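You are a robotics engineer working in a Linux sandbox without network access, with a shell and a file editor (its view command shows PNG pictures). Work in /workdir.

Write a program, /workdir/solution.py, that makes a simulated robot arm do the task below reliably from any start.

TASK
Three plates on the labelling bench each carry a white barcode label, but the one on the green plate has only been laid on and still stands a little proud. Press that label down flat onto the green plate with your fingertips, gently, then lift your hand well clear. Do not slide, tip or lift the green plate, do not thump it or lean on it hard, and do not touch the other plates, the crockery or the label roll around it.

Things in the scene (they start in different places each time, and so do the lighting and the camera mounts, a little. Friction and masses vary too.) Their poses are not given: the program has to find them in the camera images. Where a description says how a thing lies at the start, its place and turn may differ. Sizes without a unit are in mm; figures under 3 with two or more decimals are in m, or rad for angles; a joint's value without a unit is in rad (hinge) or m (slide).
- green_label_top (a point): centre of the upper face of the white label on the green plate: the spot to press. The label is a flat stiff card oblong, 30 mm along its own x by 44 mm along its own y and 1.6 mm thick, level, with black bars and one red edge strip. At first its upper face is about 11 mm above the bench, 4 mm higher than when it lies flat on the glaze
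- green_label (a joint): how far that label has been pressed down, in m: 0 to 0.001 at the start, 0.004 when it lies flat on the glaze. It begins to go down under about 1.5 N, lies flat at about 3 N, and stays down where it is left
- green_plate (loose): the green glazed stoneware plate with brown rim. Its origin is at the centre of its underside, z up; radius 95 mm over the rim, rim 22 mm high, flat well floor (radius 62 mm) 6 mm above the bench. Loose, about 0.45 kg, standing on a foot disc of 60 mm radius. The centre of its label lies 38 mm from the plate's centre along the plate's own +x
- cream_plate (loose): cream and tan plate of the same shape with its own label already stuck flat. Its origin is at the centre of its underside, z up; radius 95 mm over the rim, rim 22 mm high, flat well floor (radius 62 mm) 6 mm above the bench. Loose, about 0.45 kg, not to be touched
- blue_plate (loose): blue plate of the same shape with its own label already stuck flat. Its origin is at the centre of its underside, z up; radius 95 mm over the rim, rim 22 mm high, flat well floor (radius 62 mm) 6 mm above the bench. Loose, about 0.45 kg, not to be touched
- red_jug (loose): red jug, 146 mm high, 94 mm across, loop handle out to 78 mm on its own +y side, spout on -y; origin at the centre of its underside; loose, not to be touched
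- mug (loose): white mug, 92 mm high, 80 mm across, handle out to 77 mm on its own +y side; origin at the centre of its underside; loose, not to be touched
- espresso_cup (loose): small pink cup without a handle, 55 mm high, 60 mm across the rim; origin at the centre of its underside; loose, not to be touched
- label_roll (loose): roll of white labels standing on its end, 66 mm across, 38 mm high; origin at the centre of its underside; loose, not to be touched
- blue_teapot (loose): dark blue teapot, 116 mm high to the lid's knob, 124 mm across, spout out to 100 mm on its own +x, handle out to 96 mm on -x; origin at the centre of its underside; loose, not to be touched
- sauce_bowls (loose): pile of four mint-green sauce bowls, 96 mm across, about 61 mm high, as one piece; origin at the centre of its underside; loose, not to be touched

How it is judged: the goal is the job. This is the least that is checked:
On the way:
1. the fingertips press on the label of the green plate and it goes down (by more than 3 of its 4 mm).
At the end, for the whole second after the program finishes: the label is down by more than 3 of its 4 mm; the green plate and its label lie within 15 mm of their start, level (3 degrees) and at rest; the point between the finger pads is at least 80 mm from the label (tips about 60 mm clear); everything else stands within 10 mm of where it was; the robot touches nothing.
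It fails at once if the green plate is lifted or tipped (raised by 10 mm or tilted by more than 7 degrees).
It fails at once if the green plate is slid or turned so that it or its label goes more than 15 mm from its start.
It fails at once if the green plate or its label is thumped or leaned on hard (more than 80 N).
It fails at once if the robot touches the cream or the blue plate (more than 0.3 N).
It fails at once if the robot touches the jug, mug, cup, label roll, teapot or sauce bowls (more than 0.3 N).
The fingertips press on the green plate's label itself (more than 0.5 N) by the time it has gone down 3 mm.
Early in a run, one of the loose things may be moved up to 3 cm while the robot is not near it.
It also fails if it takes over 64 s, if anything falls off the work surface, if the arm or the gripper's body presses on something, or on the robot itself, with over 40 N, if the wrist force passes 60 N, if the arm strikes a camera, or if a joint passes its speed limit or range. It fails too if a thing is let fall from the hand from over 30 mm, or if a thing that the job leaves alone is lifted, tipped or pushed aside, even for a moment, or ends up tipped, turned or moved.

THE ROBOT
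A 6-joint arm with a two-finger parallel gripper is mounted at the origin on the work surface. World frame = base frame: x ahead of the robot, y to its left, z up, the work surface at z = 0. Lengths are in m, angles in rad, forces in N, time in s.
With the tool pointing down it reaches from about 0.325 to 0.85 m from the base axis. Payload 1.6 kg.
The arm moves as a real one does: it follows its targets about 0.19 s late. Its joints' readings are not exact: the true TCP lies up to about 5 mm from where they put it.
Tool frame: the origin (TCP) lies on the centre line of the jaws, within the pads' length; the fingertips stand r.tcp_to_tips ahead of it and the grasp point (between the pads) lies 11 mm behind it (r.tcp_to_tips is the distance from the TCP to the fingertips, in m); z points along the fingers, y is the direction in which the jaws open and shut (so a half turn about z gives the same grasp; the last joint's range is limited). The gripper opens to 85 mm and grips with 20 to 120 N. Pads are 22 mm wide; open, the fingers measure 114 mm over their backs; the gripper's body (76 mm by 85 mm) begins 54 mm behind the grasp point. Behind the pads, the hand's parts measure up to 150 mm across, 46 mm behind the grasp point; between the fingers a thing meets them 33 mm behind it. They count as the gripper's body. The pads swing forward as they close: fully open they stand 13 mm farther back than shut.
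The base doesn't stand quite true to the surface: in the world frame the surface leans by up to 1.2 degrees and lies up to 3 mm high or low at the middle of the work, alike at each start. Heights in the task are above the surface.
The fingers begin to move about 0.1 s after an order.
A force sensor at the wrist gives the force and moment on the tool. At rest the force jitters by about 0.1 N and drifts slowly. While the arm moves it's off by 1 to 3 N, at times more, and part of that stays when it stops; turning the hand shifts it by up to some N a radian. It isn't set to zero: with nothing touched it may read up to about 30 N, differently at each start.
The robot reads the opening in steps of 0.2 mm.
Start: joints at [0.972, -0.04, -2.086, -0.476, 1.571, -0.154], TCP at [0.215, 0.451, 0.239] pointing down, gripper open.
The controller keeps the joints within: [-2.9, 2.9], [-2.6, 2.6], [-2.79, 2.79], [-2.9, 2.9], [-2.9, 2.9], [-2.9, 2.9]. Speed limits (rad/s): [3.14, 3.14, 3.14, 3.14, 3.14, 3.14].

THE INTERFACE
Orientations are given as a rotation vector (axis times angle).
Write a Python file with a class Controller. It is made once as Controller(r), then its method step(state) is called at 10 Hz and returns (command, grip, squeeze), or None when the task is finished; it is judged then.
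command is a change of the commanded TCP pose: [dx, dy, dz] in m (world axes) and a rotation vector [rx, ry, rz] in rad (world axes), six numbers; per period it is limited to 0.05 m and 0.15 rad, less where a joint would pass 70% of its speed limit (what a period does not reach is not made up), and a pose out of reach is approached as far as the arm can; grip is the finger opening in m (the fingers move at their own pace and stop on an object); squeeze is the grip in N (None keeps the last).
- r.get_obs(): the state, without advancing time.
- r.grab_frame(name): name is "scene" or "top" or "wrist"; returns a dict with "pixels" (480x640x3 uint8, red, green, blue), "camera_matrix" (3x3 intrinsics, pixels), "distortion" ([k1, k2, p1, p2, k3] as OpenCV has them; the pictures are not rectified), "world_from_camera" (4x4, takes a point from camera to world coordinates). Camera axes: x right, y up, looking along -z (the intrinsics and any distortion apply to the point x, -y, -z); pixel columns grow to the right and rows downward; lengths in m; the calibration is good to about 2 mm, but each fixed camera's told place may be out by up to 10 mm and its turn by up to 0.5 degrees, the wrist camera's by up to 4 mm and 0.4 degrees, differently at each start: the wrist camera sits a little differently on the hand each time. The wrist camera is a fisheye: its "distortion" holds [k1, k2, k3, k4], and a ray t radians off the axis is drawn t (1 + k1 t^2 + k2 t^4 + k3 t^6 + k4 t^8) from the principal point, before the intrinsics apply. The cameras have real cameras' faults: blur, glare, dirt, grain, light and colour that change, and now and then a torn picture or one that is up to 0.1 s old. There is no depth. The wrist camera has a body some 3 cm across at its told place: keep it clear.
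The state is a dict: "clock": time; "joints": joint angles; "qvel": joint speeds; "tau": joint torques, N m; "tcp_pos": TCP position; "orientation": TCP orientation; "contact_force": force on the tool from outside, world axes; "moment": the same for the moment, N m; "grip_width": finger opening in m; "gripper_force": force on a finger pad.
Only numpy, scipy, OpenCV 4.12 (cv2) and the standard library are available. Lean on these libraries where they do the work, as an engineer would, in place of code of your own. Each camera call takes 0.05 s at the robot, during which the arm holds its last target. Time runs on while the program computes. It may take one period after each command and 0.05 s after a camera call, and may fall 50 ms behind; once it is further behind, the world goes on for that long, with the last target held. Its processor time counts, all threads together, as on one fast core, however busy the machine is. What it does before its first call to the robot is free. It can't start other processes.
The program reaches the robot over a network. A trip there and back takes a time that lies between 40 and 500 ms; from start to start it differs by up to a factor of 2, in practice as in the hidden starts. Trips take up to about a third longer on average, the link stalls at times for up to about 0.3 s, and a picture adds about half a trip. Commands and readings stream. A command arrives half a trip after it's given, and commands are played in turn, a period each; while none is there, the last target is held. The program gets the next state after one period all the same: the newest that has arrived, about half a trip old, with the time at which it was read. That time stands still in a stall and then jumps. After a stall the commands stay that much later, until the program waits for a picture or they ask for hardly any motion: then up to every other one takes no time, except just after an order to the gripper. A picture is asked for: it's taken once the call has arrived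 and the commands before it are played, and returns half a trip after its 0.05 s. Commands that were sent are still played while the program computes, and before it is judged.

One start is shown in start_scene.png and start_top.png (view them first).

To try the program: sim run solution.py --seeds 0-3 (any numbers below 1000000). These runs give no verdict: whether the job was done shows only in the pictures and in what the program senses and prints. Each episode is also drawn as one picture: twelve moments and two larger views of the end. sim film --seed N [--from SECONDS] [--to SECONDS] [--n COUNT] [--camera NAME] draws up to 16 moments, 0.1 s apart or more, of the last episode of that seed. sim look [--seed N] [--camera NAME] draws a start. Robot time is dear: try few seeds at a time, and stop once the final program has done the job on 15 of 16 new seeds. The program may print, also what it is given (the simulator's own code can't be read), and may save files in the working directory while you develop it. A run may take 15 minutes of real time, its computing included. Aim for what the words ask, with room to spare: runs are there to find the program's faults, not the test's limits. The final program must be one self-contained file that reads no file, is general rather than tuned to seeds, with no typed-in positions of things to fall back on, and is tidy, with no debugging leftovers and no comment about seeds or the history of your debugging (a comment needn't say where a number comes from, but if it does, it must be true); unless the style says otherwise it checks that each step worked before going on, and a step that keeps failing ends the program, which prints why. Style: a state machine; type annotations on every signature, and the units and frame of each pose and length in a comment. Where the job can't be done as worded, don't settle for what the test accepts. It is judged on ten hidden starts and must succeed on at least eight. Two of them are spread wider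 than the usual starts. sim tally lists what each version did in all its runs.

View /workdir/start_scene.png

View /workdir/start_top.png

```bash
cd /workdir; ls -la; sim --help; sim run --help; sim look --help; sim film --help; nproc; python3 -V
```

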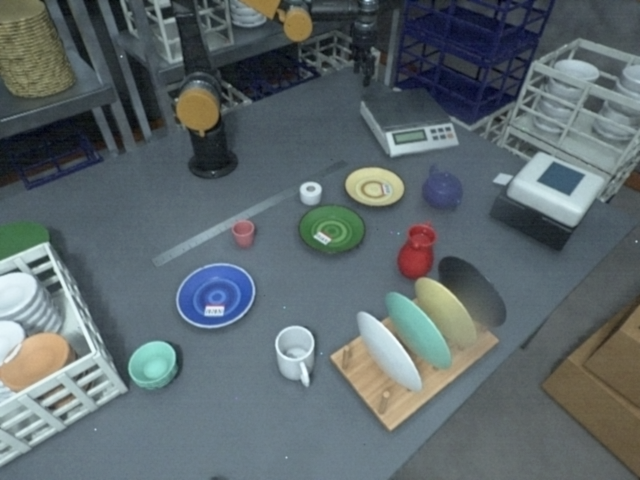

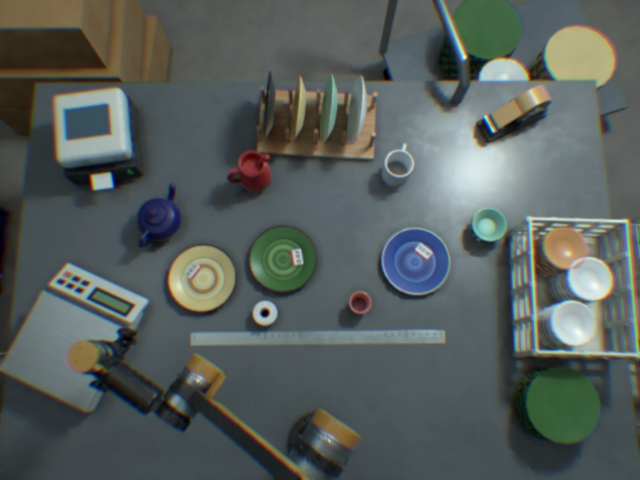

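```text
total 752
drwxr-xr-x  3 agent agent   4096 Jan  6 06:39 .
drwxr-xr-x 23 root  root    4096 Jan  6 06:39 ..
drwxr-xr-x  2 agent agent   4096 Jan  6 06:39 pics
-rw-r--r--  1 agent agent 414687 Jan  1  1970 start_scene.png
-rw-r--r--  1 agent agent 337655 Jan  1  1970 start_top.png
usage: sim [-h] {run,look,film,tally} ...

positional arguments:
  {run,look,film,tally}

options:
  -h, --help            show this help message and exit
usage: sim run [-h] [--seeds SEEDS] [--film] program

positional arguments:
  program

options:
  -h, --help     show this help message and exit
  --seeds SEEDS
  --film
usage: sim look [-h] [--seed SEED] [--camera CAMERA]

options:
  -h, --help       show this help message and exit
  --seed SEED
  --camera CAMERA
usage: sim film [-h] [--seed SEED] [--from START] [--to STOP] [--n N]
                [--camera CAMERA]

options:
  -h, --help       show this help message and exit
  --seed SEED
  --from START
  --to STOP
  --n N
  --camera CAMERA
4
Python 3.13.15
```

```bash
cd /workdir; for s in 1 2 3 4 5 6; do sim look --seed $s --camera top; done; sim look --seed 1 --camera wrist; ls pics; sim tally
```

```text
picture: /workdir/pics/look_1.png
picture: /workdir/pics/look_2.png
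picture: /workdir/pics/look_3.png
picture: /workdir/pics/look_4.png
picture: /workdir/pics/look_5.png
picture: /workdir/pics/look_6.png
picture: /workdir/pics/look_7.png
look_1.png
look_2.png
look_3.png
look_4.png
look_5.png
look_6.png
look_7.png
no runs yet
```

```bash
cd /workdir; python3 -c "
import cv2,numpy as np
I=[cv2.imread(f'pics/look_{i}.png') for i in range(1,7)]
print(I[0].shape)
cv2.imwrite('m.png',np.vstack([np.hstack(I[:3]),np.hstack(I[3:])]))"
```

View /workdir/m.png

View /workdir/pics/look_7.png

```text
(480, 640, 3)
```

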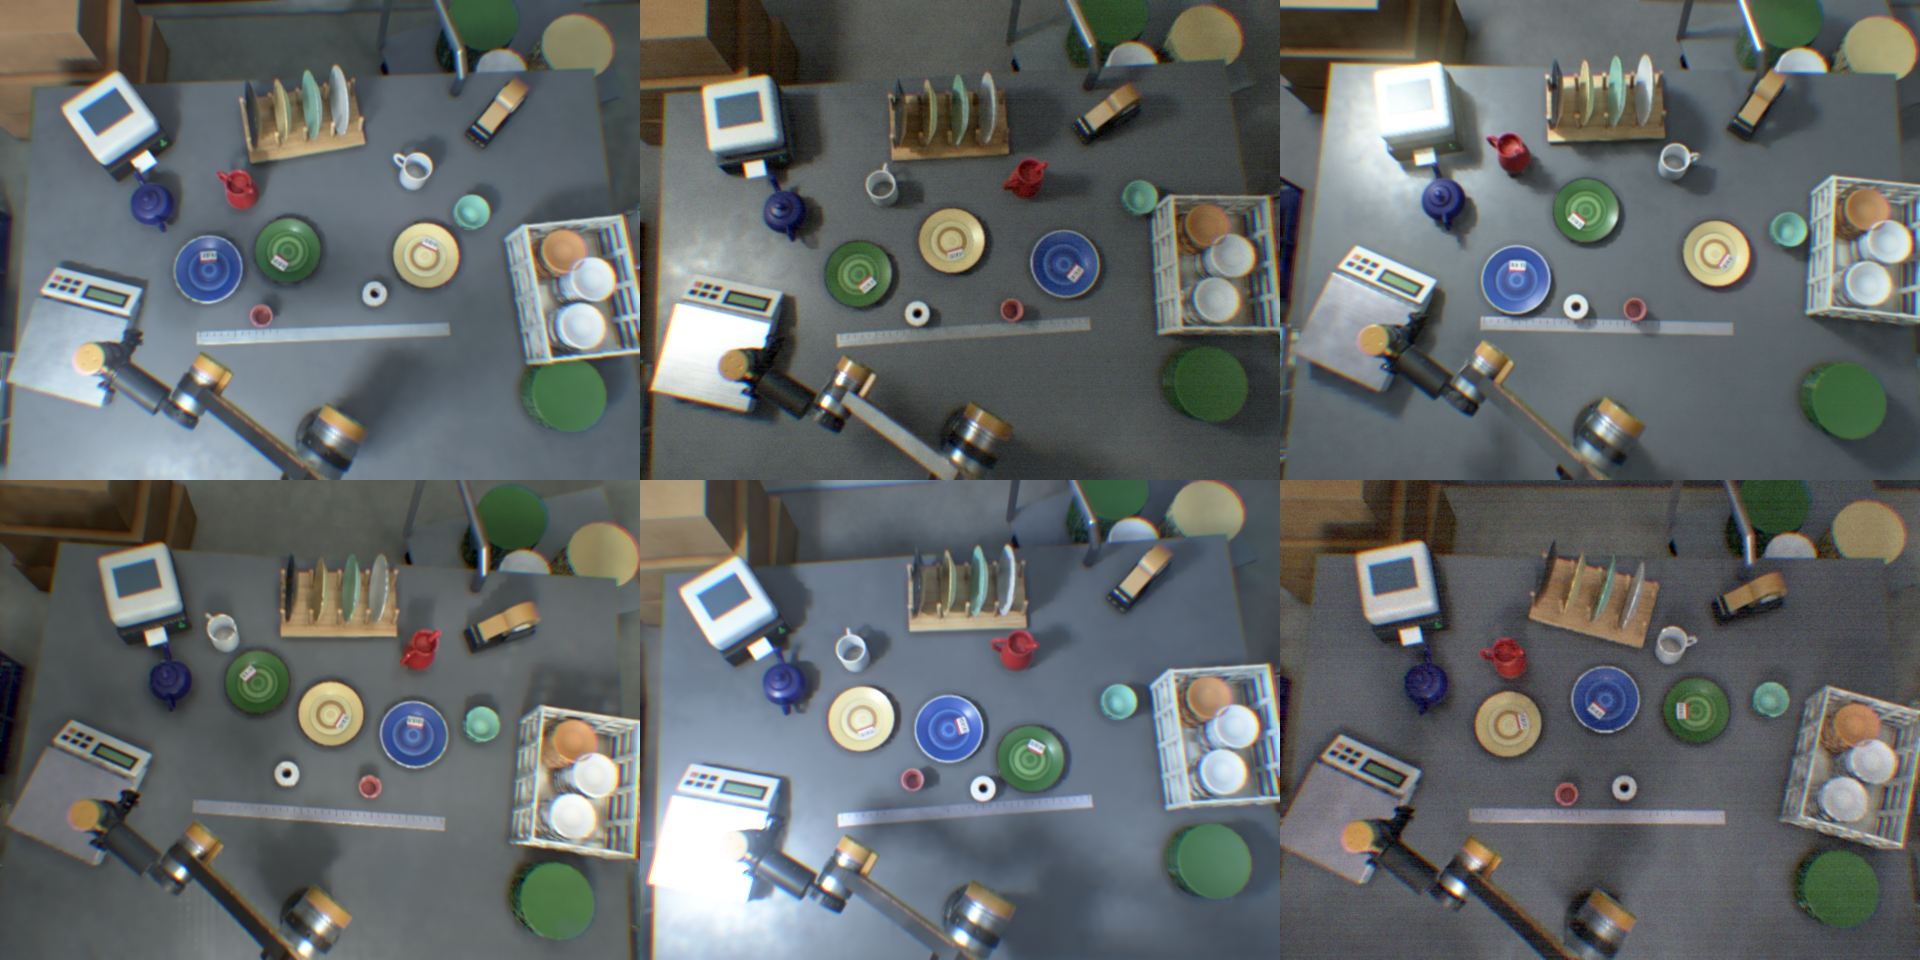

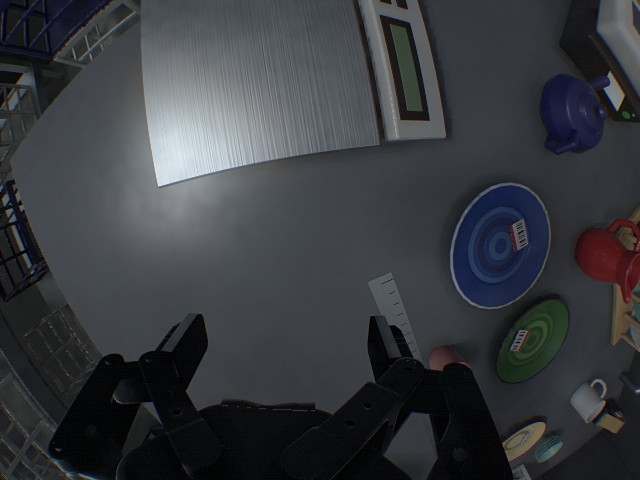

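```bash
cd /workdir; mkdir -p data; cat > probe.py <<'E'
import numpy as np, pickle, cv2
from scipy.spatial.transform import Rotation as R
np.set_printoptions(precision=4,suppress=True,linewidth=200)
class Controller:
    def __init__(s,r):
        s.r=r; s.g=s.run(); s.st=None; print(r.tcp_to_tips, [a for a in dir(r) if not a.startswith('_')])
    def step(s,st):
        s.st=st
        return next(s.g,None)
    def snap(s,tag,names):
        for n in names:
            f=s.r.grab_frame(n); pickle.dump((f,s.r.get_obs()),open(f'data/{tag}_{n}.pkl','wb'))
            cv2.imwrite(f'data/{tag}_{n}.png',f['pixels'][...,::-1])
            print(n,{k:v for k,v in f.items() if k!='pixels'})
        print(s.r.get_obs())
    def run(s):
        s.snap('a',['top','scene','wrist'])
        for i in range(15): yield np.zeros(6),0.0,40
        s.snap('b',['wrist'])
        for i in range(45):
            st=s.st; print(round(st['clock'],3),st['tcp_pos'],st['contact_force'])
            yield (np.array([.3,-.35,0,0,0,0])/30 if i<30 else np.zeros(6)),0.0,40
        s.snap('c',['top','scene','wrist'])
E
sim run probe.py --seeds 1
```

```text
seed 1: ran (10.62 s)
  peaks (forces smoothed over 0.04 s; joint_speed as a share of its limit): {'wrist_N': 1.55, 'joint_speed': 0.11}
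  printed:
    0.008 ['Unreachable', 'get_obs', 'grab_frame', 'tcp_to_tips']
    top {'camera_matrix': array([[610.8933,   0.    , 317.3533],
           [  0.    , 610.72  , 242.0867],
           [  0.    ,   0.    ,   1.    ]]), 'distortion': array([0., 0., 0., 0., 0.]), 'world_from_camera': array([[-0.0338,  0.9774, -0.2088,  0.1656],
           [-0.9991, -0.0385, -0.0182, -0.0075],
           [-0.0258,  0.208 ,  0.9778,  1.6994],
           [ 0.    ,  0.    ,  0.    ,  1.    ]])}
    scene {'camera_matrix': array([[426.16,   0.  , 319.5 ],
           [  0.  , 426.16, 239.5 ],
           [  0.  ,   0.  ,   1.  ]]), 'distortion': array([-0.05,  0.06,  0.  ,  0.  ,  0.  ]), 'world_from_camera': array([[ 0.6552, -0.5504,  0.5175,  1.1095],
           [ 0.7553,  0.4617, -0.4651, -0.5085],
           [ 0.017 ,  0.6956,  0.7182,  0.8535],
           [ 0.    ,  0.    ,  0.    ,  1.    ]])}
    wrist {'camera_matrix': array([[299.52 ,   0.   , 315.264],
           [  0.   , 299.624, 256.32 ],
           [  0.   ,   0.   ,   1.   ]]), 'distortion': array([-0.0226,  0.0016, -0.002 , -0.    ]), 'world_from_camera': array([[ 0.903 ,  0.4067,  0.1388,  0.2625],
           [-0.4297,  0.8563,  0.2867,  0.5186],
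           [-0.0023, -0.3185,  0.9479,  0.3724],
           [ 0.    ,  0.    ,  0.    ,  1.    ]])}
    {'clock': 1.25, 'joints': array([ 0.9733, -0.0398, -2.0863, -0.4734,  1.5715, -0.1538]), 'qvel': array([ 0.0007,  0.0009, -0.0016,  0.0021,  0.0006, -0.0004]), 'tau': array([ -0.1135, -20.1014,  19.6801,  -4.2917,  -0.0133,   0.0034]), 'tcp_pos': array([0.2142, 0.4513, 0.2388]), 'orientation': array([ 2.6555,  1.6782, -0.0038]), 'contact_force': array([ 0.7542, -4.5709, -1.8698]), 'moment': array([-0.048 ,  0.0211, -0.0464]), 'gripper_force': 0.0, 'grip_width': 0.085428}
    wrist {'camera_matrix': array([[299.52 ,   0.   , 315.264],
           [  0.   , 299.624, 256.32 ],
           [  0.   ,   0.   ,   1.   ]]), 'distortion': array([-0.0226,  0.0016, -0.002 , -0.    ]), 'world_from_camera': array([[ 0.903 ,  0.4067,  0.1388,  0.2625],
           [-0.4297,  0.8563,  0.2867,  0.5186],
           [-0.0023, -0.3185,  0.9479,  0.3724],
           [ 0.    ,  0.    ,  0.    ,  1.    ]])}
    {'clock': 3.2083, 'joints': array([ 0.9734, -0.0398, -2.0863, -0.4734,  1.5715, -0.1538]), 'qvel': array([-0.0005, -0.0007,  0.0019, -0.0002,  0.0029, -0.0007]), 'tau': array([ -0.1172, -20.1073,  19.672 ,  -4.2871,  -0.007 ,   0.0005]), 'tcp_pos': array([0.2142, 0.4513, 0.2388]), 'orientation': array([ 2.6555,  1.6782, -0.0038]), 'contact_force': array([ 0.8803, -4.3699, -2.2866]), 'moment': array([-0.0481,  0.0114, -0.0626]), 'gripper_force': 0.0, 'grip_width': 0.0}
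    2.733 [0.2142 0.4513 0.2388] [ 0.4918 -4.3441 -2.0806]
    3.383 [0.2142 0.4513 0.2388] [ 0.7389 -4.4225 -2.1185]
    3.483 [0.2142 0.4513 0.2388] [ 0.7395 -4.2697 -1.9548]
    3.567 [0.2142 0.4513 0.2388] [ 0.6204 -4.442  -2.162 ]
    3.683 [0.2162 0.4501 0.2401] [ 0.2203 -3.6316 -2.0112]
    3.783 [0.2222 0.4435 0.2404] [ 0.6622 -3.6307 -1.8634]
    3.883 [0.2307 0.4338 0.2401] [ 0.5578 -4.3105 -2.2048]
    3.992 [0.2413 0.4219 0.24  ] [ 0.0339 -4.1315 -2.0846]
    4.075 [0.2496 0.4124 0.24  ] [ 0.6127 -4.0202 -2.1703]
    4.183 [0.2604 0.3998 0.24  ] [ 0.5498 -4.5069 -1.9418]
    4.258 [0.2677 0.3912 0.24  ] [ 0.8642 -4.9902 -1.9395]
    4.383 [0.2797 0.3772 0.24  ] [ 0.8328 -3.9744 -1.4746]
    4.483 [0.2893 0.3661 0.24  ] [ 0.7696 -4.2119 -1.6536]
    4.583 [0.2973 0.3564 0.2398] [ 0.9741 -4.5713 -1.4488]
    4.683 [0.3053 0.3467 0.2396] [ 1.0895 -4.5728 -2.2486]
    4.767 [0.3133 0.3375 0.2396] [ 0.8969 -4.2871 -2.0194]
    4.883 [0.3248 0.3241 0.2396] [ 0.7237 -4.5194 -2.0864]
    4.967 [0.3331 0.3144 0.2396] [ 0.4191 -4.9963 -1.8733]
    5.067 [0.3431 0.3027 0.2396] [ 0.2731 -4.6194 -1.8586]
    5.167 [0.353  0.2911 0.2396] [ 0.5502 -4.5071 -1.8989]
    5.283 [0.3641 0.2772 0.2395] [ 0.3607 -4.6328 -2.2271]
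    5.383 [0.3734 0.2652 0.2387] [ 0.3621 -4.6988 -2.555 ]
    5.467 [0.3816 0.2554 0.2386] [ 0.488  -4.24   -1.9727]
    5.575 [0.3923 0.2428 0.2385] [ 1.2612 -4.2592 -2.0536]
    5.675 [0.4022 0.2312 0.2385] [ 0.9676 -4.0895 -2.1161]
    5.767 [0.4114 0.2206 0.2385] [ 0.5159 -3.9641 -2.2185]
    5.875 [0.4222 0.208  0.2386] [ 0.5459 -4.4029 -2.0078]
    5.967 [0.4316 0.1974 0.2387] [-0.177  -4.3814 -2.3198]
    6.083 [0.4439 0.1838 0.2391] [ 1.3248 -4.702  -1.6733]
    6.175 [0.4535 0.1731 0.2391] [ 0.4741 -4.3214 -1.874 ]
    6.283 [0.4646 0.1605 0.2392] [ 0.8177 -4.3386 -2.1289]
    6.383 [0.4747 0.1488 0.2392] [ 0.3078 -4.0699 -2.2669]
    6.467 [0.4832 0.139  0.2393] [ 0.7152 -4.2024 -2.3561]
    6.583 [0.4949 0.1254 0.2393] [ 0.287  -4.3479 -1.6156]
    6.642 [0.5008 0.1185 0.2394] [ 0.4062 -4.5894 -1.9269]
    6.775 [0.5112 0.1044 0.2393] [ 0.9157 -4.3284 -2.1079]
    6.867 [0.5137 0.1016 0.2393] [ 1.0936 -4.3321 -2.1162]
    6.967 [0.5147 0.101  0.2393] [ 0.8066 -4.3688 -1.6966]
    7.067 [0.5149 0.1016 0.2393] [ 0.9022 -4.4888 -2.0655]
    7.183 [0.5149 0.1028 0.2394] [ 0.4586 -4.4706 -2.1261]
    7.267 [0.515  0.1026 0.2394] [ 0.7512 -4.4611 -1.9584]
    7.383 [0.515  0.1022 0.2393] [ 0.5749 -4.3376 -1.875 ]
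    7.475 [0.5151 0.1019 0.2393] [ 0.6363 -4.3203 -1.7374]
    7.575 [0.5151 0.1016 0.2394] [ 0.6505 -4.4225 -1.9374]
    7.675 [0.5152 0.1015 0.2393] [ 0.6341 -4.3776 -1.9507]
    top {'camera_matrix': array([[610.8933,   0.    , 317.3533],
           [  0.    , 610.72  , 242.0867],
           [  0.    ,   0.    ,   1.    ]]), 'distortion': array([0., 0., 0., 0., 0.]), 'world_from_camera': array([[-0.0338,  0.9774, -0.2088,  0.1656],
           [-0.9991, -0.0385, -0.0182, -0.0075],
           [-0.0258,  0.208 ,  0.9778,  1.6994],
           [ 0.    ,  0.    ,  0.    ,  1.    ]])}
    scene {'camera_matrix': array([[426.16,   0.  , 319.5 ],
           [  0.  , 426.16, 239.5 ],
           [  0.  ,   0.  ,   1.  ]]), 'distortion': array([-0.05,  0.06,  0.  ,  0.  ,  0.  ]), 'world_from_camera': array([[ 0.6552, -0.5504,  0.5175,  1.1095],
           [ 0.7553,  0.4617, -0.4651, -0.5085],
           [ 0.017 ,  0.6956,  0.7182,  0.8535],
           [ 0.    ,  0.    ,  0.    ,  1.    ]])}
    wrist {'camera_matrix': array([[299.52 ,   0.   , 315.264],
           [  0.   , 299.624, 256.32 ],
           [  0.   ,   0.   ,   1.   ]]), 'distortion': array([-0.0226,  0.0016, -0.002 , -0.    ]), 'world_from_camera': array([[ 0.9025,  0.4083,  0.1372,  0.5633],
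           [-0.4307,  0.8563,  0.2851,  0.1684],
           [-0.0011, -0.3164,  0.9486,  0.3731],
           [ 0.    ,  0.    ,  0.    ,  1.    ]])}
    {'clock': 9.1833, 'joints': array([ 0.0478,  0.0293, -2.0177, -0.4763,  1.5708, -1.0782]), 'qvel': array([-0.0009, -0.0003,  0.0003,  0.0008,  0.0003, -0.0005]), 'tau': array([ -1.9591, -12.8778,  19.7913,  -3.9985,  -0.3551,  -0.279 ]), 'tcp_pos': array([0.5152, 0.1013, 0.2393]), 'orientation': array([2.6566, 1.6767, 0.0002]), 'contact_force': array([ 0.8303, -4.4057, -1.8805]), 'moment': array([-0.0402,  0.0207, -0.0651]), 'gripper_force': 0.0, 'grip_width': 0.0}
seed 1 drawn, picture: /workdir/pics/film_1_1.png
1 run
```

```bash
cd /workdir; python3 -c "
import cv2,numpy as np,pickle
from scipy.spatial.transform import Rotation as R
I=[cv2.imread(f'data/{n}.png') for n in ['b_wrist','c_wrist','c_top','c_scene']]
cv2.imwrite('m.png',np.vstack([np.hstack(I[:2]),np.hstack(I[2:])]))
for t in 'abc':
  f,o=pickle.load(open(f'data/{t}_wrist.pkl','rb'));Q=R.from_rotvec(o['orientation']).as_matrix();T=f['world_from_camera']
  print(Q.round(3),Q.T@(T[:3,3]-o['tcp_pos']),(Q.T@T[:3,:3]).round(3))
"
```

View /workdir/m.png

View /workdir/pics/film_1_1.png

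```text
[[ 0.429  0.903 -0.002]
 [ 0.903 -0.429 -0.002]
 [-0.002 -0.001 -1.   ]] [ 0.08129514  0.01455457 -0.13378344] [[-0.001  0.949  0.316]
 [ 1.     0.     0.001]
 [ 0.001  0.316 -0.949]]
[[ 0.429  0.903 -0.002]
 [ 0.903 -0.429 -0.002]
 [-0.002 -0.001 -1.   ]] [ 0.08129437  0.01457581 -0.13378825] [[-0.001  0.949  0.316]
 [ 1.     0.     0.001]
 [ 0.001  0.316 -0.949]]
[[ 0.43   0.903  0.   ]
 [ 0.903 -0.43  -0.   ]
 [ 0.     0.    -1.   ]] [ 0.08130416  0.01456181 -0.13376778] [[-0.001  0.949  0.316]
 [ 1.     0.     0.001]
 [ 0.001  0.316 -0.949]]
```

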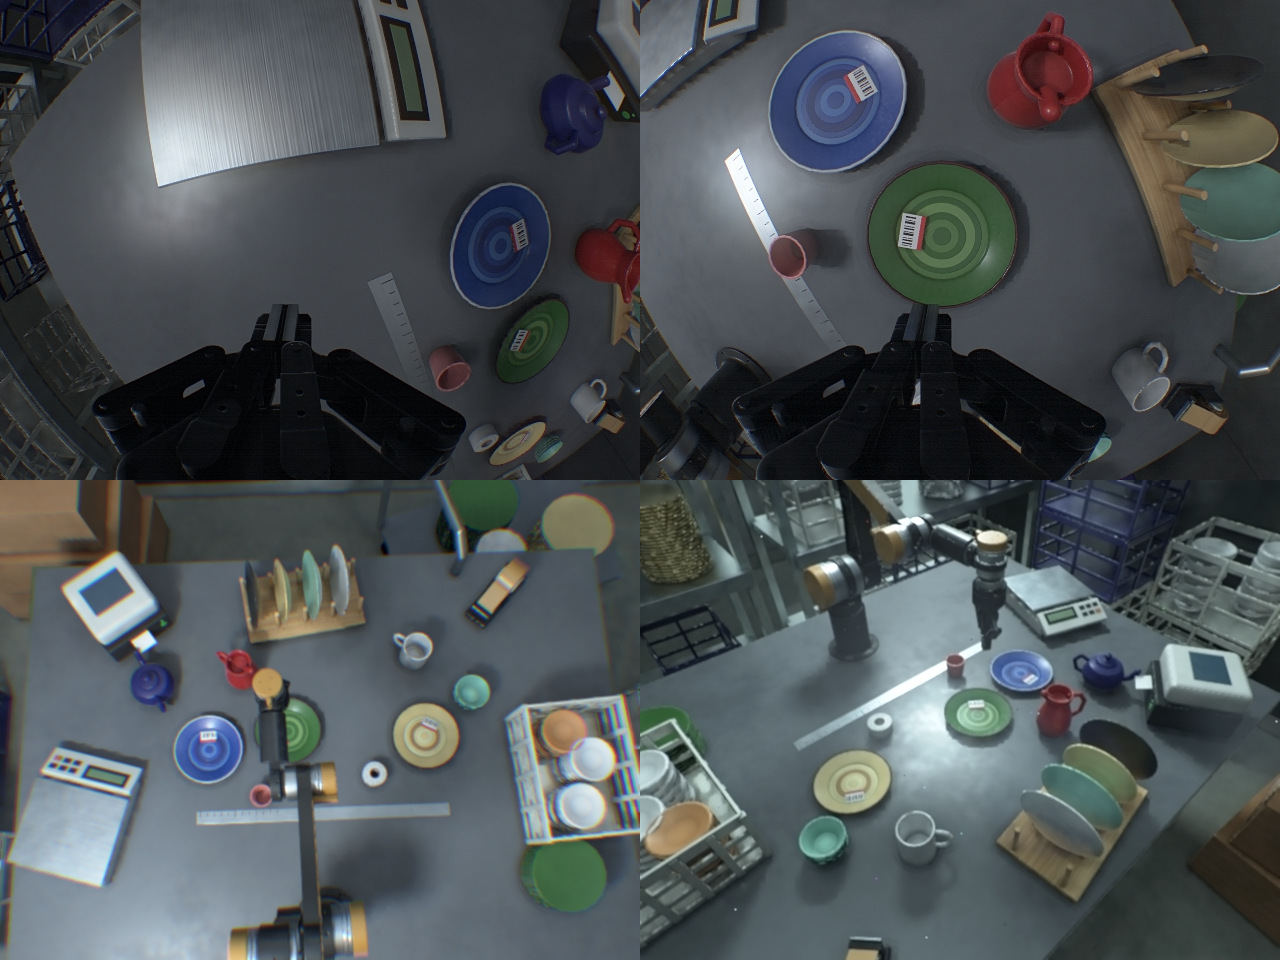

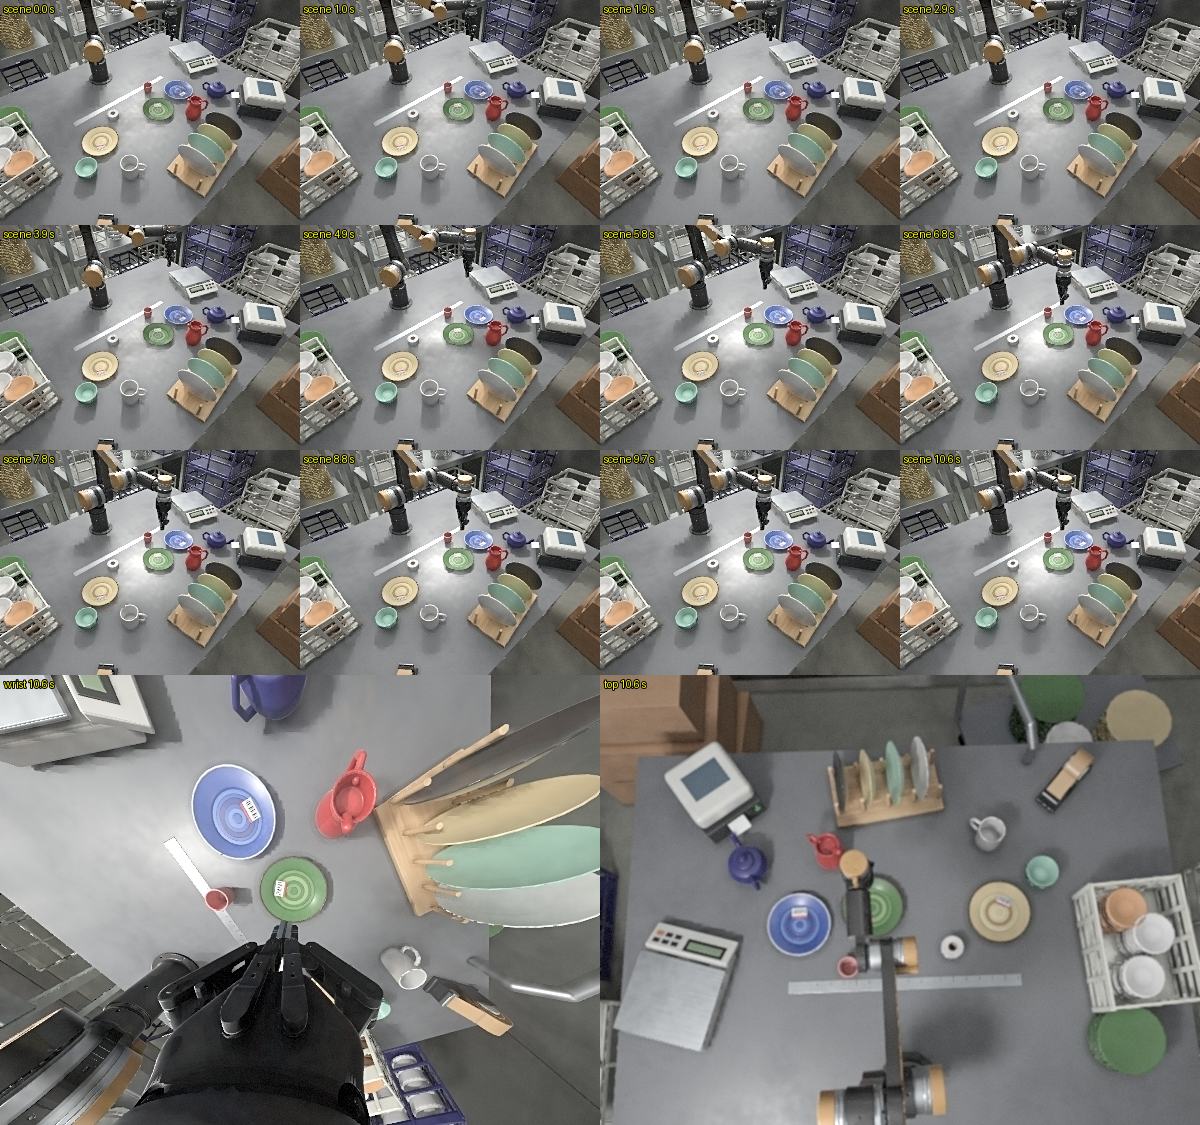

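```bash
cd /workdir; cat > v.py <<'E'
import cv2,numpy as np,pickle
def rect(f,c,half,res,z,fish):
    a=np.arange(-half,half+res/2,res);X,Y=np.meshgrid(c[0]+a,c[1]+a)
    T=f['world_from_camera'];P=(np.stack([X,Y,X*0+z],-1).reshape(-1,3)-T[:3,3])@T[:3,:3]*[1,-1,-1]
    fn=cv2.fisheye.projectPoints if fish else cv2.projectPoints
    uv=fn(P[:,None],np.zeros(3),np.zeros(3),f['camera_matrix'],f['distortion'])[0].reshape(len(a),len(a),2).astype('f4')
    return cv2.remap(f['pixels'],uv,None,cv2.INTER_LINEAR)
f,o=pickle.load(open('data/c_wrist.pkl','rb'))
I=rect(f,(.535,.09),.13,.0004,.022,1)
F=I.astype('f4');g=(F[...,1]-np.maximum(F[...,0],F[...,2]))/(F[...,1]+15)
cv2.imwrite('m.png',np.hstack([I[...,::-1],cv2.cvtColor(np.clip(g*300+100,0,255).astype('u1'),8)]))
print(I[325,::8])
E
python3 v.py | tr '\n' ' '
```

View /workdir/m.png

```text
[[ 70  75  82]  [ 66  69  75]  [ 61  56  61]  [ 39  43  35]  [ 55  75  54]  [ 54  76  53]  [ 54  76  53]  [ 55  77  54]  [ 56  78  53]  [ 54  75  52]  [ 55  75  52]  [ 55  75  52]  [ 56  76  52]  [ 54  73  50]  [ 41  57  36]  [ 72  91  62]  [ 73  96  65]  [ 69  92  65]  [ 60  82  56]  [ 61  82  55]  [ 88 107  77]  [ 86 100  73]  [113  92  75]  [ 96  82  69]  [ 47  58  42]  [ 62  82  58]  [ 75  98  68]  [ 79 103  72]  [ 78 103  72]  [ 65  89  61]  [ 65  87  63]  [ 65  88  63]  [ 63  86  62]  [ 64  86  62]  [ 65  88  63]  [ 65  87  63]  [ 76 101  72]  [ 78 105  74]  [ 78 103  73]  [ 61  85  58]  [ 62  86  61]  [ 60  84  59]  [ 92 116  85]  [ 91 115  82]  [ 90 114  81]  [ 73  96  68]  [ 62  86  62]  [ 61  84  61]  [ 74 100  72]  [ 72  97  69]  [ 50  76  48]  [ 55  83  54]  [ 58  86  57]  [ 61  89  61]  [ 61  88  61]  [ 60  87  60]  [ 60  87  60]  [ 61  88  62]  [ 60  87  60]  [ 57  83  57]  [ 53  57  45]  [ 47  37  38]  [ 34  34  39]  [ 38  41  45]  [ 43  46  50]  [ 45  50  55]  [ 61  66  71]  [ 72  77  82]  [ 73  77  82]  [ 74  79  84]  [ 73  77  83]  [ 73  77  83]  [ 73  77  83]  [ 72  76  82]  [ 72  77  82]  [ 71  76  81]  [ 72  77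  82]  [ 71  75  81]  [ 71  76  81]  [ 73  77  83]  [ 72  77  82]  [ 71  76  81]]
```

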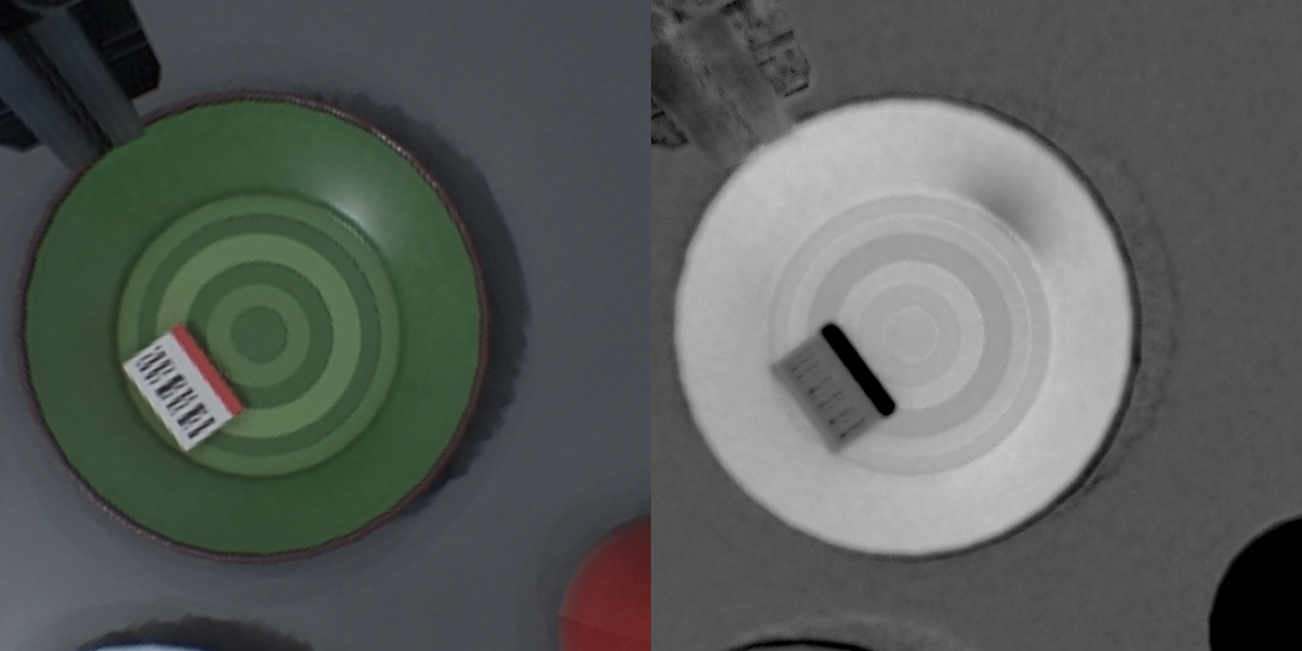

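```bash
cd /workdir; cat > solution.py <<'E'
"""Press the proud label on the green plate flat with the shut fingertips.

The top camera finds the plate, the wrist camera finds its label and height, and
the wrist force sensor guides and checks the press.

Units are m, rad, N and s. Positions are in the world (base) frame unless a comment
says otherwise. The tool points straight down throughout; its "yaw" is the heading
about world z of the tool's +x axis, the side on which the wrist camera sits.
"""
from __future__ import annotations

from collections.abc import Callable, Generator
from dataclasses import dataclass
from enum import Enum, auto
from typing import Any

import cv2
import numpy as np
from scipy.optimize import least_squares
from scipy.spatial.transform import Rotation

Array = np.ndarray
Frame = dict[str, Any]

# The plate and its label: m, heights above the bench.
PLATE_RADIUS = 0.095
GLAZE_RADIUS = 0.0913       # where the green glaze meets the brown rim
RIM_HEIGHT = 0.022
LABEL_HEIGHT = 0.011        # upper face, before the press
LABEL_OFFSET = 0.038        # from the plate's centre
LABEL_SIZE = (0.030, 0.044)  # along and across the plate's radius

# Motion.
PERIOD = 0.1                # s
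REACH = (0.325, 0.85)       # m from the base axis
HOVER_Z = 0.24              # m, world z of the TCP: well above all the crockery
SIGHT_GAP = 0.075           # m, tips above the label: the fingers do not yet hide it
CREEP_GAP = 0.012           # m, tips above the label where the guarded descent begins
TRAVEL_SPEED = 0.25         # m/s, peak
DESCENT_SPEED = 0.08        # m/s, peak
TURN_SPEED = 1.2            # rad/s, peak
LAST_JOINT_LIMIT = 2.7      # rad, inside the controller's 2.9
SQUEEZE = 40.0              # N
BUMP_FORCE = 10.0           # N, change of wrist force that stops a free descent

# The press.
SEEK_SPEED = 0.002          # m/s, until the label is felt
PRESS_SPEED = 0.0007        # m/s, from then on
TOUCH_FORCE = 1.0           # N; the label begins to give at 1.5
FLAT_FORCE = 5.0            # N; the label lies flat at 3
SEARCH_DEPTH = 0.016        # m below the expected label face at which to give up
MIN_GIVE = 0.0024           # m of soft travel that tells the label from the hard glaze

MAX_FAILURES = 3
LAST_START = 42.0           # s, latest time at which another press still fits in


class StepFailed(Exception):
    """A state's check did not pass; the message says why."""


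# ---------------------------------------------------------------- vision

@dataclass
class PlaneView:
    """A picture redrawn on a level plane: columns along world x, rows along world y."""

    green: Array    # greenness of each pixel
    origin: Array   # m, world xy of pixel (0, 0)
    pitch: float    # m per pixel
    z: float        # m, world height of the plane
    camera: Array   # m, world xyz of the camera

    def to_world(self, pixel: Array) -> Array:
        """World xy (m) of a (column, row)."""
        return self.origin + self.pitch * np.asarray(pixel, float)

    def to_pixel(self, xy: Array) -> Array:
        """(column, row) of a world xy (m)."""
        return (xy - self.origin) / self.pitch


@dataclass
class Sighting:
    """The green plate as the wrist camera sees it."""

    plate: Array    # m, world xy of the plate's centre
    label: Array    # m, world xyz of the centre of the label's upper face


def heading(angle: float) -> Array:
    """World xy unit vector at an angle (rad) from world x."""
    return np.array([np.cos(angle), np.sin(angle)])


def bearing(vector: Array) -> float:
    """Angle (rad) of a world vector about world z."""
    return float(np.arctan2(vector[1], vector[0]))


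def wrap(angle: float) -> float:
    """The same angle (rad) within +-pi."""
    return float((angle + np.pi) % (2 * np.pi) - np.pi)


def view_on_plane(frame: Frame, centre: Array, half: float, pitch: float, z: float) -> PlaneView:
    """Redraw a square (world xy centre, half width, pixel pitch, world height z; all m)."""
    pose = np.asarray(frame["world_from_camera"], float)
    origin = centre - half
    plane_to_ray = np.column_stack([[pitch, 0, 0], [0, pitch, 0], np.append(origin, z) - pose[:3, 3]])
    homography = np.diag([1.0, -1.0, -1.0]) @ pose[:3, :3].T @ plane_to_ray
    lens = np.asarray(frame["distortion"], float)
    make_map = cv2.fisheye.initUndistortRectifyMap if lens.size == 4 else cv2.initUndistortRectifyMap
    side = int(round(2 * half / pitch)) + 1
    maps = make_map(np.asarray(frame["camera_matrix"], float), lens, np.linalg.inv(homography),
                    np.eye(3), (side, side), cv2.CV_32FC1)

    # The bench is grey and fills most of the picture, so the median gives the colour cast.
    pixels = np.ascontiguousarray(frame["pixels"])
    sample = pixels[::8, ::8].reshape(-1, 3) + 1.0
    cast = np.median(sample / sample[:, 1:2], axis=0)
    rgb = (cv2.remap(pixels, *maps, cv2.INTER_LINEAR) / cast).astype(np.float32)
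    red, green, blue = cv2.split(cv2.GaussianBlur(rgb, (0, 0), 1.0))
    greenness = np.clip((green - np.maximum(red, blue)) / (green + 15.0), 0.0, 0.5)
    return PlaneView(greenness, origin, pitch, z, pose[:3, 3])


def find_plate_from_above(frame: Frame) -> Array:
    """World xy (m) of the best plate-sized green disc within the arm's reach."""
    view = view_on_plane(frame, np.zeros(2), REACH[1] + 0.15, 0.005, RIM_HEIGHT)
    span = np.arange(-27, 28) * view.pitch
    radius = np.hypot(*np.meshgrid(span, span))
    inside = (radius > 0.06) & (radius < GLAZE_RADIUS - 0.005)
    around = (radius > PLATE_RADIUS + 0.005) & (radius < PLATE_RADIUS + 0.02)
    kernel = (inside / inside.sum() - 1.5 * around / around.sum()).astype(np.float32)
    score = cv2.filter2D(np.minimum(view.green / 0.15, 1.0), -1, kernel)

    xy = view.to_world(np.moveaxis(np.indices(score.shape)[::-1], 0, -1))
    distance = np.linalg.norm(xy, axis=-1)
    score[(distance < REACH[0]) | (distance > REACH[1]) | (xy[..., 0] < 0)] = 0.0
    best = np.unravel_index(np.argmax(score), score.shape)
    if score[best] < 0.45:
        raise StepFailed("the top camera shows no green plate")
    return xy[best]


def fit_plate(frame: Frame, guess: Array) -> tuple[Array, float]:
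    """World xy of the plate's centre and world z of its rim (m), near a world xy guess."""
    view = view_on_plane(frame, guess, 0.17, 0.001, RIM_HEIGHT)
    near = np.zeros(view.green.shape, np.uint8)
    cv2.circle(near, np.round(view.to_pixel(guess)).astype(int).tolist(), 60, 1, -1)
    glaze = float(np.percentile(view.green[near > 0], 70))
    if glaze < 0.08:
        raise StepFailed("the wrist camera shows no green plate")
    mask = cv2.morphologyEx((view.green > 0.5 * glaze).astype(np.uint8), cv2.MORPH_OPEN, np.ones((3, 3)))
    contours, _ = cv2.findContours(mask, cv2.RETR_EXTERNAL, cv2.CHAIN_APPROX_NONE)
    outline = max(contours, key=cv2.contourArea)
    edge = view.to_world(outline[:, 0])

    def misfit(circle: Array) -> Array:
        """Distance (m) of each edge point from a circle (world x, y, radius; m)."""
        return np.linalg.norm(edge - circle[:2], axis=1) - circle[2]

    start = np.append(view.to_world(cv2.minEnclosingCircle(outline)[0]), GLAZE_RADIUS)
    circle = least_squares(misfit, start, loss="cauchy", f_scale=0.001, x_scale=0.01).x
    on_circle = edge[np.abs(misfit(circle)) < 0.0015] - circle[:2]
    sectors, _ = np.histogram(np.arctan2(on_circle[:, 1], on_circle[:, 0]), 36, (-np.pi, np.pi))

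    # The plate looks too large or small by the ratio of the plane's depth to the rim's.
    scale = GLAZE_RADIUS / (circle[2] + view.pitch / 2)
    rim = view.camera + scale * (np.append(circle[:2], view.z) - view.camera)
    if np.count_nonzero(sectors > 5) < 22 or abs(rim[2] - RIM_HEIGHT) > 0.025:
        raise StepFailed("the green patch under the wrist camera does not fit the plate's rim")
    return rim[:2], float(rim[2])


def label_template(angle: float, pitch: float) -> Array:
    """A label-shaped hole in green, its x axis at a world angle (rad); pitch in m per pixel."""
    span = np.arange(-round(0.028 / pitch), round(0.028 / pitch) + 1) * pitch
    xy = np.stack(np.meshgrid(span, span), axis=-1)
    outside = np.maximum(np.abs(xy @ heading(angle)) - LABEL_SIZE[0] / 2,
                         np.abs(xy @ heading(angle + np.pi / 2)) - LABEL_SIZE[1] / 2)
    return np.clip(outside / (2 * pitch) + 0.5, 0.0, 1.0).astype(np.float32)


def find_label(frame: Frame, plate: Array, z: float) -> Array:
    """World xyz (m) of the label's centre, given the plate's world xy and the label's world z."""
    view = view_on_plane(frame, plate, 0.09, 0.001, z)
    green = np.minimum(view.green, 0.7 * np.median(view.green))
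    slack = 12  # pixels that the label may lie from where the plate's centre puts it
    best_score, best_xy = 0.0, plate
    for angle in np.radians(np.arange(0, 360, 6)):
        template = label_template(angle, view.pitch)
        expected = np.round(view.to_pixel(plate + LABEL_OFFSET * heading(angle)))
        side = len(template) + 2 * slack
        window = cv2.getRectSubPix(green, (side, side), expected.tolist())
        _, score, _, place = cv2.minMaxLoc(cv2.matchTemplate(window, template, cv2.TM_CCOEFF_NORMED))
        if score > best_score:
            best_score, best_xy = score, view.to_world(expected + place - slack)
    if best_score < 0.65:
        raise StepFailed(f"no label shows on the green plate (match {best_score:.2f})")
    return np.append(best_xy, z)


def sight_plate(frame: Frame, guess: Array) -> Sighting:
    """Plate and label from one wrist picture, near a guess at the plate's world xy (m)."""
    plate, rim_z = fit_plate(frame, guess)
    label = find_label(frame, plate, rim_z - RIM_HEIGHT + LABEL_HEIGHT)
    if abs(np.linalg.norm(label[:2] - plate) - LABEL_OFFSET) > 0.005:
        raise StepFailed("the label found does not lie where the plate carries it")
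    return Sighting(plate, label)


# ---------------------------------------------------------------- control

class State(Enum):
    FIND_PLATE = auto()
    SURVEY = auto()
    ALIGN = auto()
    APPROACH = auto()
    PRESS = auto()
    RETREAT = auto()
    RECOVER = auto()
    DONE = auto()


# Both yield one TCP pose change per period (m and rad, world axes).
Motion = Generator[Array, None, None]
Activity = Generator[Array, None, State]


class Controller:
    """State machine: each state is a generator of commands that returns the next state."""

    def __init__(self, r: Any) -> None:
        self.robot = r
        self.obs: dict[str, Any] = {}
        self.plate = np.zeros(2)    # m, world xy of the plate's centre, once found
        self.label = np.zeros(3)    # m, world xyz of the label's upper face, once found
        self.pressed = False
        self.failures = 0
        self.states: dict[State, Callable[[], Activity]] = {
            State.FIND_PLATE: self.find_plate,
            State.SURVEY: self.survey,
            State.ALIGN: self.align,
            State.APPROACH: self.approach,
            State.PRESS: self.press,
            State.RETREAT: self.retreat,
            State.RECOVER: self.recover,
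        }
        self.machine = self.run()

    def step(self, state: dict[str, Any]) -> tuple[Array, float, float] | None:
        """Advance the machine by one period. The fingers are kept shut."""
        self.obs = state
        command = next(self.machine, None)
        return None if command is None else (command, 0.0, SQUEEZE)

    def run(self) -> Motion:
        """Go through the states; a failed check leads to RECOVER."""
        state = State.FIND_PLATE
        while state is not State.DONE:
            try:
                state = yield from self.states[state]()
            except StepFailed as failure:
                print(f"{state.name} failed at {self.obs['clock']:.1f} s: {failure}")
                self.failures += 1
                state = State.DONE if state is State.RECOVER else State.RECOVER

    # ---- states

    def find_plate(self) -> Activity:
        """Find the green plate roughly and hover over it, the last joint at mid-range."""
        self.plate = yield from self.look("top", find_plate_from_above)
        yield from self.move(np.append(self.plate, HOVER_Z), 0.0, TRAVEL_SPEED)
        return State.SURVEY

    def survey(self) -> Activity:
        """Find the label, and check that the fingers have shut."""
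        if self.obs["grip_width"] > 0.003:
            raise StepFailed("the fingers have not shut")
        yield from self.sight()
        return State.ALIGN

    def align(self) -> Activity:
        """Hover over the label with the camera turned to the plate's centre.

        So turned, the low parts of the hand stay over the plate and off its neighbours.
        """
        yaw = bearing(self.plate - self.label[:2])
        arm_heading = self.obs["joints"][0] + wrap(bearing(self.label) - bearing(self.tcp))
        last_joint = float(np.clip(wrap(arm_heading - yaw), -LAST_JOINT_LIMIT, LAST_JOINT_LIMIT))
        yield from self.move(np.append(self.label[:2], HOVER_Z), last_joint, TRAVEL_SPEED)
        before = self.label
        yield from self.sight()
        moved = np.linalg.norm(self.label[:2] - before[:2])
        if moved > 0.045:
            raise StepFailed("two views of the label disagree")
        return State.APPROACH

    def approach(self) -> Activity:
        """Go down, take aim from close by, and stop just above the label."""
        yield from self.move(self.above_label(SIGHT_GAP), None, 2 * DESCENT_SPEED, guarded=True)
        close = yield from self.look("wrist", lambda frame: find_label(frame, self.plate, self.label[2]))
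        if np.linalg.norm(close - self.label) > 0.008:
            raise StepFailed("the label is not where it was seen from above")
        self.label = close
        yield from self.move(self.above_label(CREEP_GAP), None, DESCENT_SPEED, guarded=True)
        return State.PRESS

    def press(self) -> Activity:
        """Creep down until the label is felt, then more slowly until it is flat."""
        forces = []
        for _ in range(6):
            yield np.zeros(6)
            forces.append(self.force[2])
        unloaded = float(np.median(forces))
        trace = []  # (world z of the TCP in m, push in N)
        travel, clock = 0.0, self.obs["clock"]
        while True:
            push = self.force[2] - unloaded
            trace.append((self.tcp[2], push))
            if push > FLAT_FORCE:
                break
            if travel > CREEP_GAP + SEARCH_DEPTH:
                raise StepFailed("nothing firm was felt where the label should be")
            speed = PRESS_SPEED if push > TOUCH_FORCE else SEEK_SPEED
            drop = speed * PERIOD if self.obs["clock"] > clock else 0.0
            travel, clock = travel + drop, self.obs["clock"]
            yield np.array([0.0, 0.0, -drop, 0.0, 0.0, 0.0])
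        for _ in range(12):
            yield np.zeros(6)
        self.pressed = True
        return State.RETREAT

    def retreat(self) -> Activity:
        """Lift straight up, and check that the plate has stayed in place."""
        yield from self.lift()
        seen = yield from self.look("wrist", lambda frame: sight_plate(frame, self.plate))
        print(f"Done: the plate is within {1000 * np.linalg.norm(seen.plate - self.plate):.1f} mm of its place.")
        return State.DONE

    def recover(self) -> Activity:
        """Lift clear, then start again or give up."""
        yield from self.lift()
        return State.DONE

    # ---- sensing

    @property
    def tcp(self) -> Array:
        """World position of the TCP (m)."""
        return np.asarray(self.obs["tcp_pos"], float)

    @property
    def force(self) -> Array:
        """Wrist force (N, world axes), with its offset."""
        return np.asarray(self.obs["contact_force"], float)

    def above_label(self, gap: float) -> Array:
        """World position of the TCP (m) with the tips a gap (m) above the label."""
        return self.label + [0.0, 0.0, gap + self.robot.tcp_to_tips]

    def look(self, camera: str, detect: Callable[[Frame], Any]) -> Generator[Array, None, Any]:
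        """Run a detector on a new picture, taking up to three in case one is spoilt."""
        failure = StepFailed()
        for _ in range(3):
            frame = self.robot.grab_frame(camera)
            yield np.zeros(6)
            try:
                return detect(frame)
            except StepFailed as error:
                failure = error
        raise failure

    def sight(self) -> Motion:
        """Update the plate and the label from the wrist camera."""
        seen = yield from self.look("wrist", lambda frame: sight_plate(frame, self.plate))
        self.plate, self.label = seen.plate, seen.label

    # ---- moving

    def lift(self) -> Motion:
        """Rise straight up to the hover height."""
        yield from self.move(np.append(self.tcp[:2], HOVER_Z), None, 2 * DESCENT_SPEED)

    def move(self, goal: Array, last_joint: float | None, speed: float, guarded: bool = False) -> Motion:
        """Swing the TCP round the base to a world goal (m) at a peak speed (m/s), and settle.

        last_joint is the angle (rad) that the last joint should end at; None keeps the yaw.
        A guarded move stops if the wrist force changes.
        """
        start, unloaded = self.tcp, self.force
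        swing = wrap(bearing(goal) - bearing(start))
        turn = 0.0 if last_joint is None else swing + self.obs["joints"][5] - last_joint
        pointing = Rotation.from_rotvec(self.obs["orientation"]).apply([0.0, 0.0, 1.0])
        levelling = np.cross(pointing, [0.0, 0.0, -1.0])
        duration = np.pi / 2 * max(np.linalg.norm(goal - start) / speed, abs(turn) / TURN_SPEED, 0.3)
        share = (1 - np.cos(np.linspace(0.0, np.pi, int(np.ceil(duration / PERIOD)) + 1))) / 2
        radius = np.interp(share, [0, 1], [np.hypot(*start[:2]), np.hypot(*goal[:2])])
        azimuth = bearing(start) + share * swing
        path = np.column_stack([radius * np.cos(azimuth), radius * np.sin(azimuth),
                                start[2] + share * (goal[2] - start[2]),
                                np.zeros_like(share), np.zeros_like(share), share * turn])
        commands = np.diff(path, axis=0)
        commands[0, 3:] += levelling

        still = 0
        for count in range(len(commands) + 30):
            yield commands[count] if count < len(commands) else np.zeros(6)
            if guarded and np.linalg.norm(self.force - unloaded) > BUMP_FORCE:
                raise StepFailed("the hand met something on the way down")
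            arrived = np.linalg.norm(self.tcp - goal) < 0.004 and np.abs(self.obs["qvel"]).max() < 0.015
            still = still + 1 if arrived and count >= len(commands) else 0
            if still >= 3:
                return
        raise StepFailed("the arm did not reach its goal")
E
cat > t0.py <<'E'
import cv2,pickle,numpy as np,time,solution as S
f,o=pickle.load(open('data/a_top.pkl','rb'));t=time.time();p=S.find_plate_from_above(f);print(p,time.time()-t)
f,o=pickle.load(open('data/c_wrist.pkl','rb'));t=time.time();print(S.sight_plate(f,p),time.time()-t)
E
python3 t0.py
cat > tail.txt <<'E'


import pickle as _p, os as _os, time as _t
_Base = Controller
class _R:
    def __init__(s, r, log): s.r=r; s.log=log; s.tcp_to_tips=r.tcp_to_tips
    def grab_frame(s,n):
        f=s.r.grab_frame(n); s.log['frames'].append((n,len(s.log['obs']),f,s.c.plate.copy(),s.c.label.copy())); return f
    def get_obs(s): return s.r.get_obs()
class Controller(_Base):
    def __init__(s,r):
        s.log={'frames':[],'obs':[]}; rr=_R(r,s.log); rr.c=s; super().__init__(rr)
    def step(s,st):
        out=super().step(st)
        g=s.machine.gi_yieldfrom
        s.log['obs'].append((st,None if out is None else out[0],g.__name__ if g else '',s.plate.copy(),s.label.copy()))
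        if out is None:
            n=len([x for x in _os.listdir('data') if x.startswith('run')])
            _p.dump(s.log,open(f'data/run{n:03d}.pkl','wb')); print('log',n)
        return out
E
cat solution.py tail.txt > dev.py
```

```text
[0.505 0.11 ] 0.07992267608642578
Sighting(plate=array([0.50524851, 0.08966584]), label=array([0.47424851, 0.11266584, 0.00705734])) 0.31818175315856934
```

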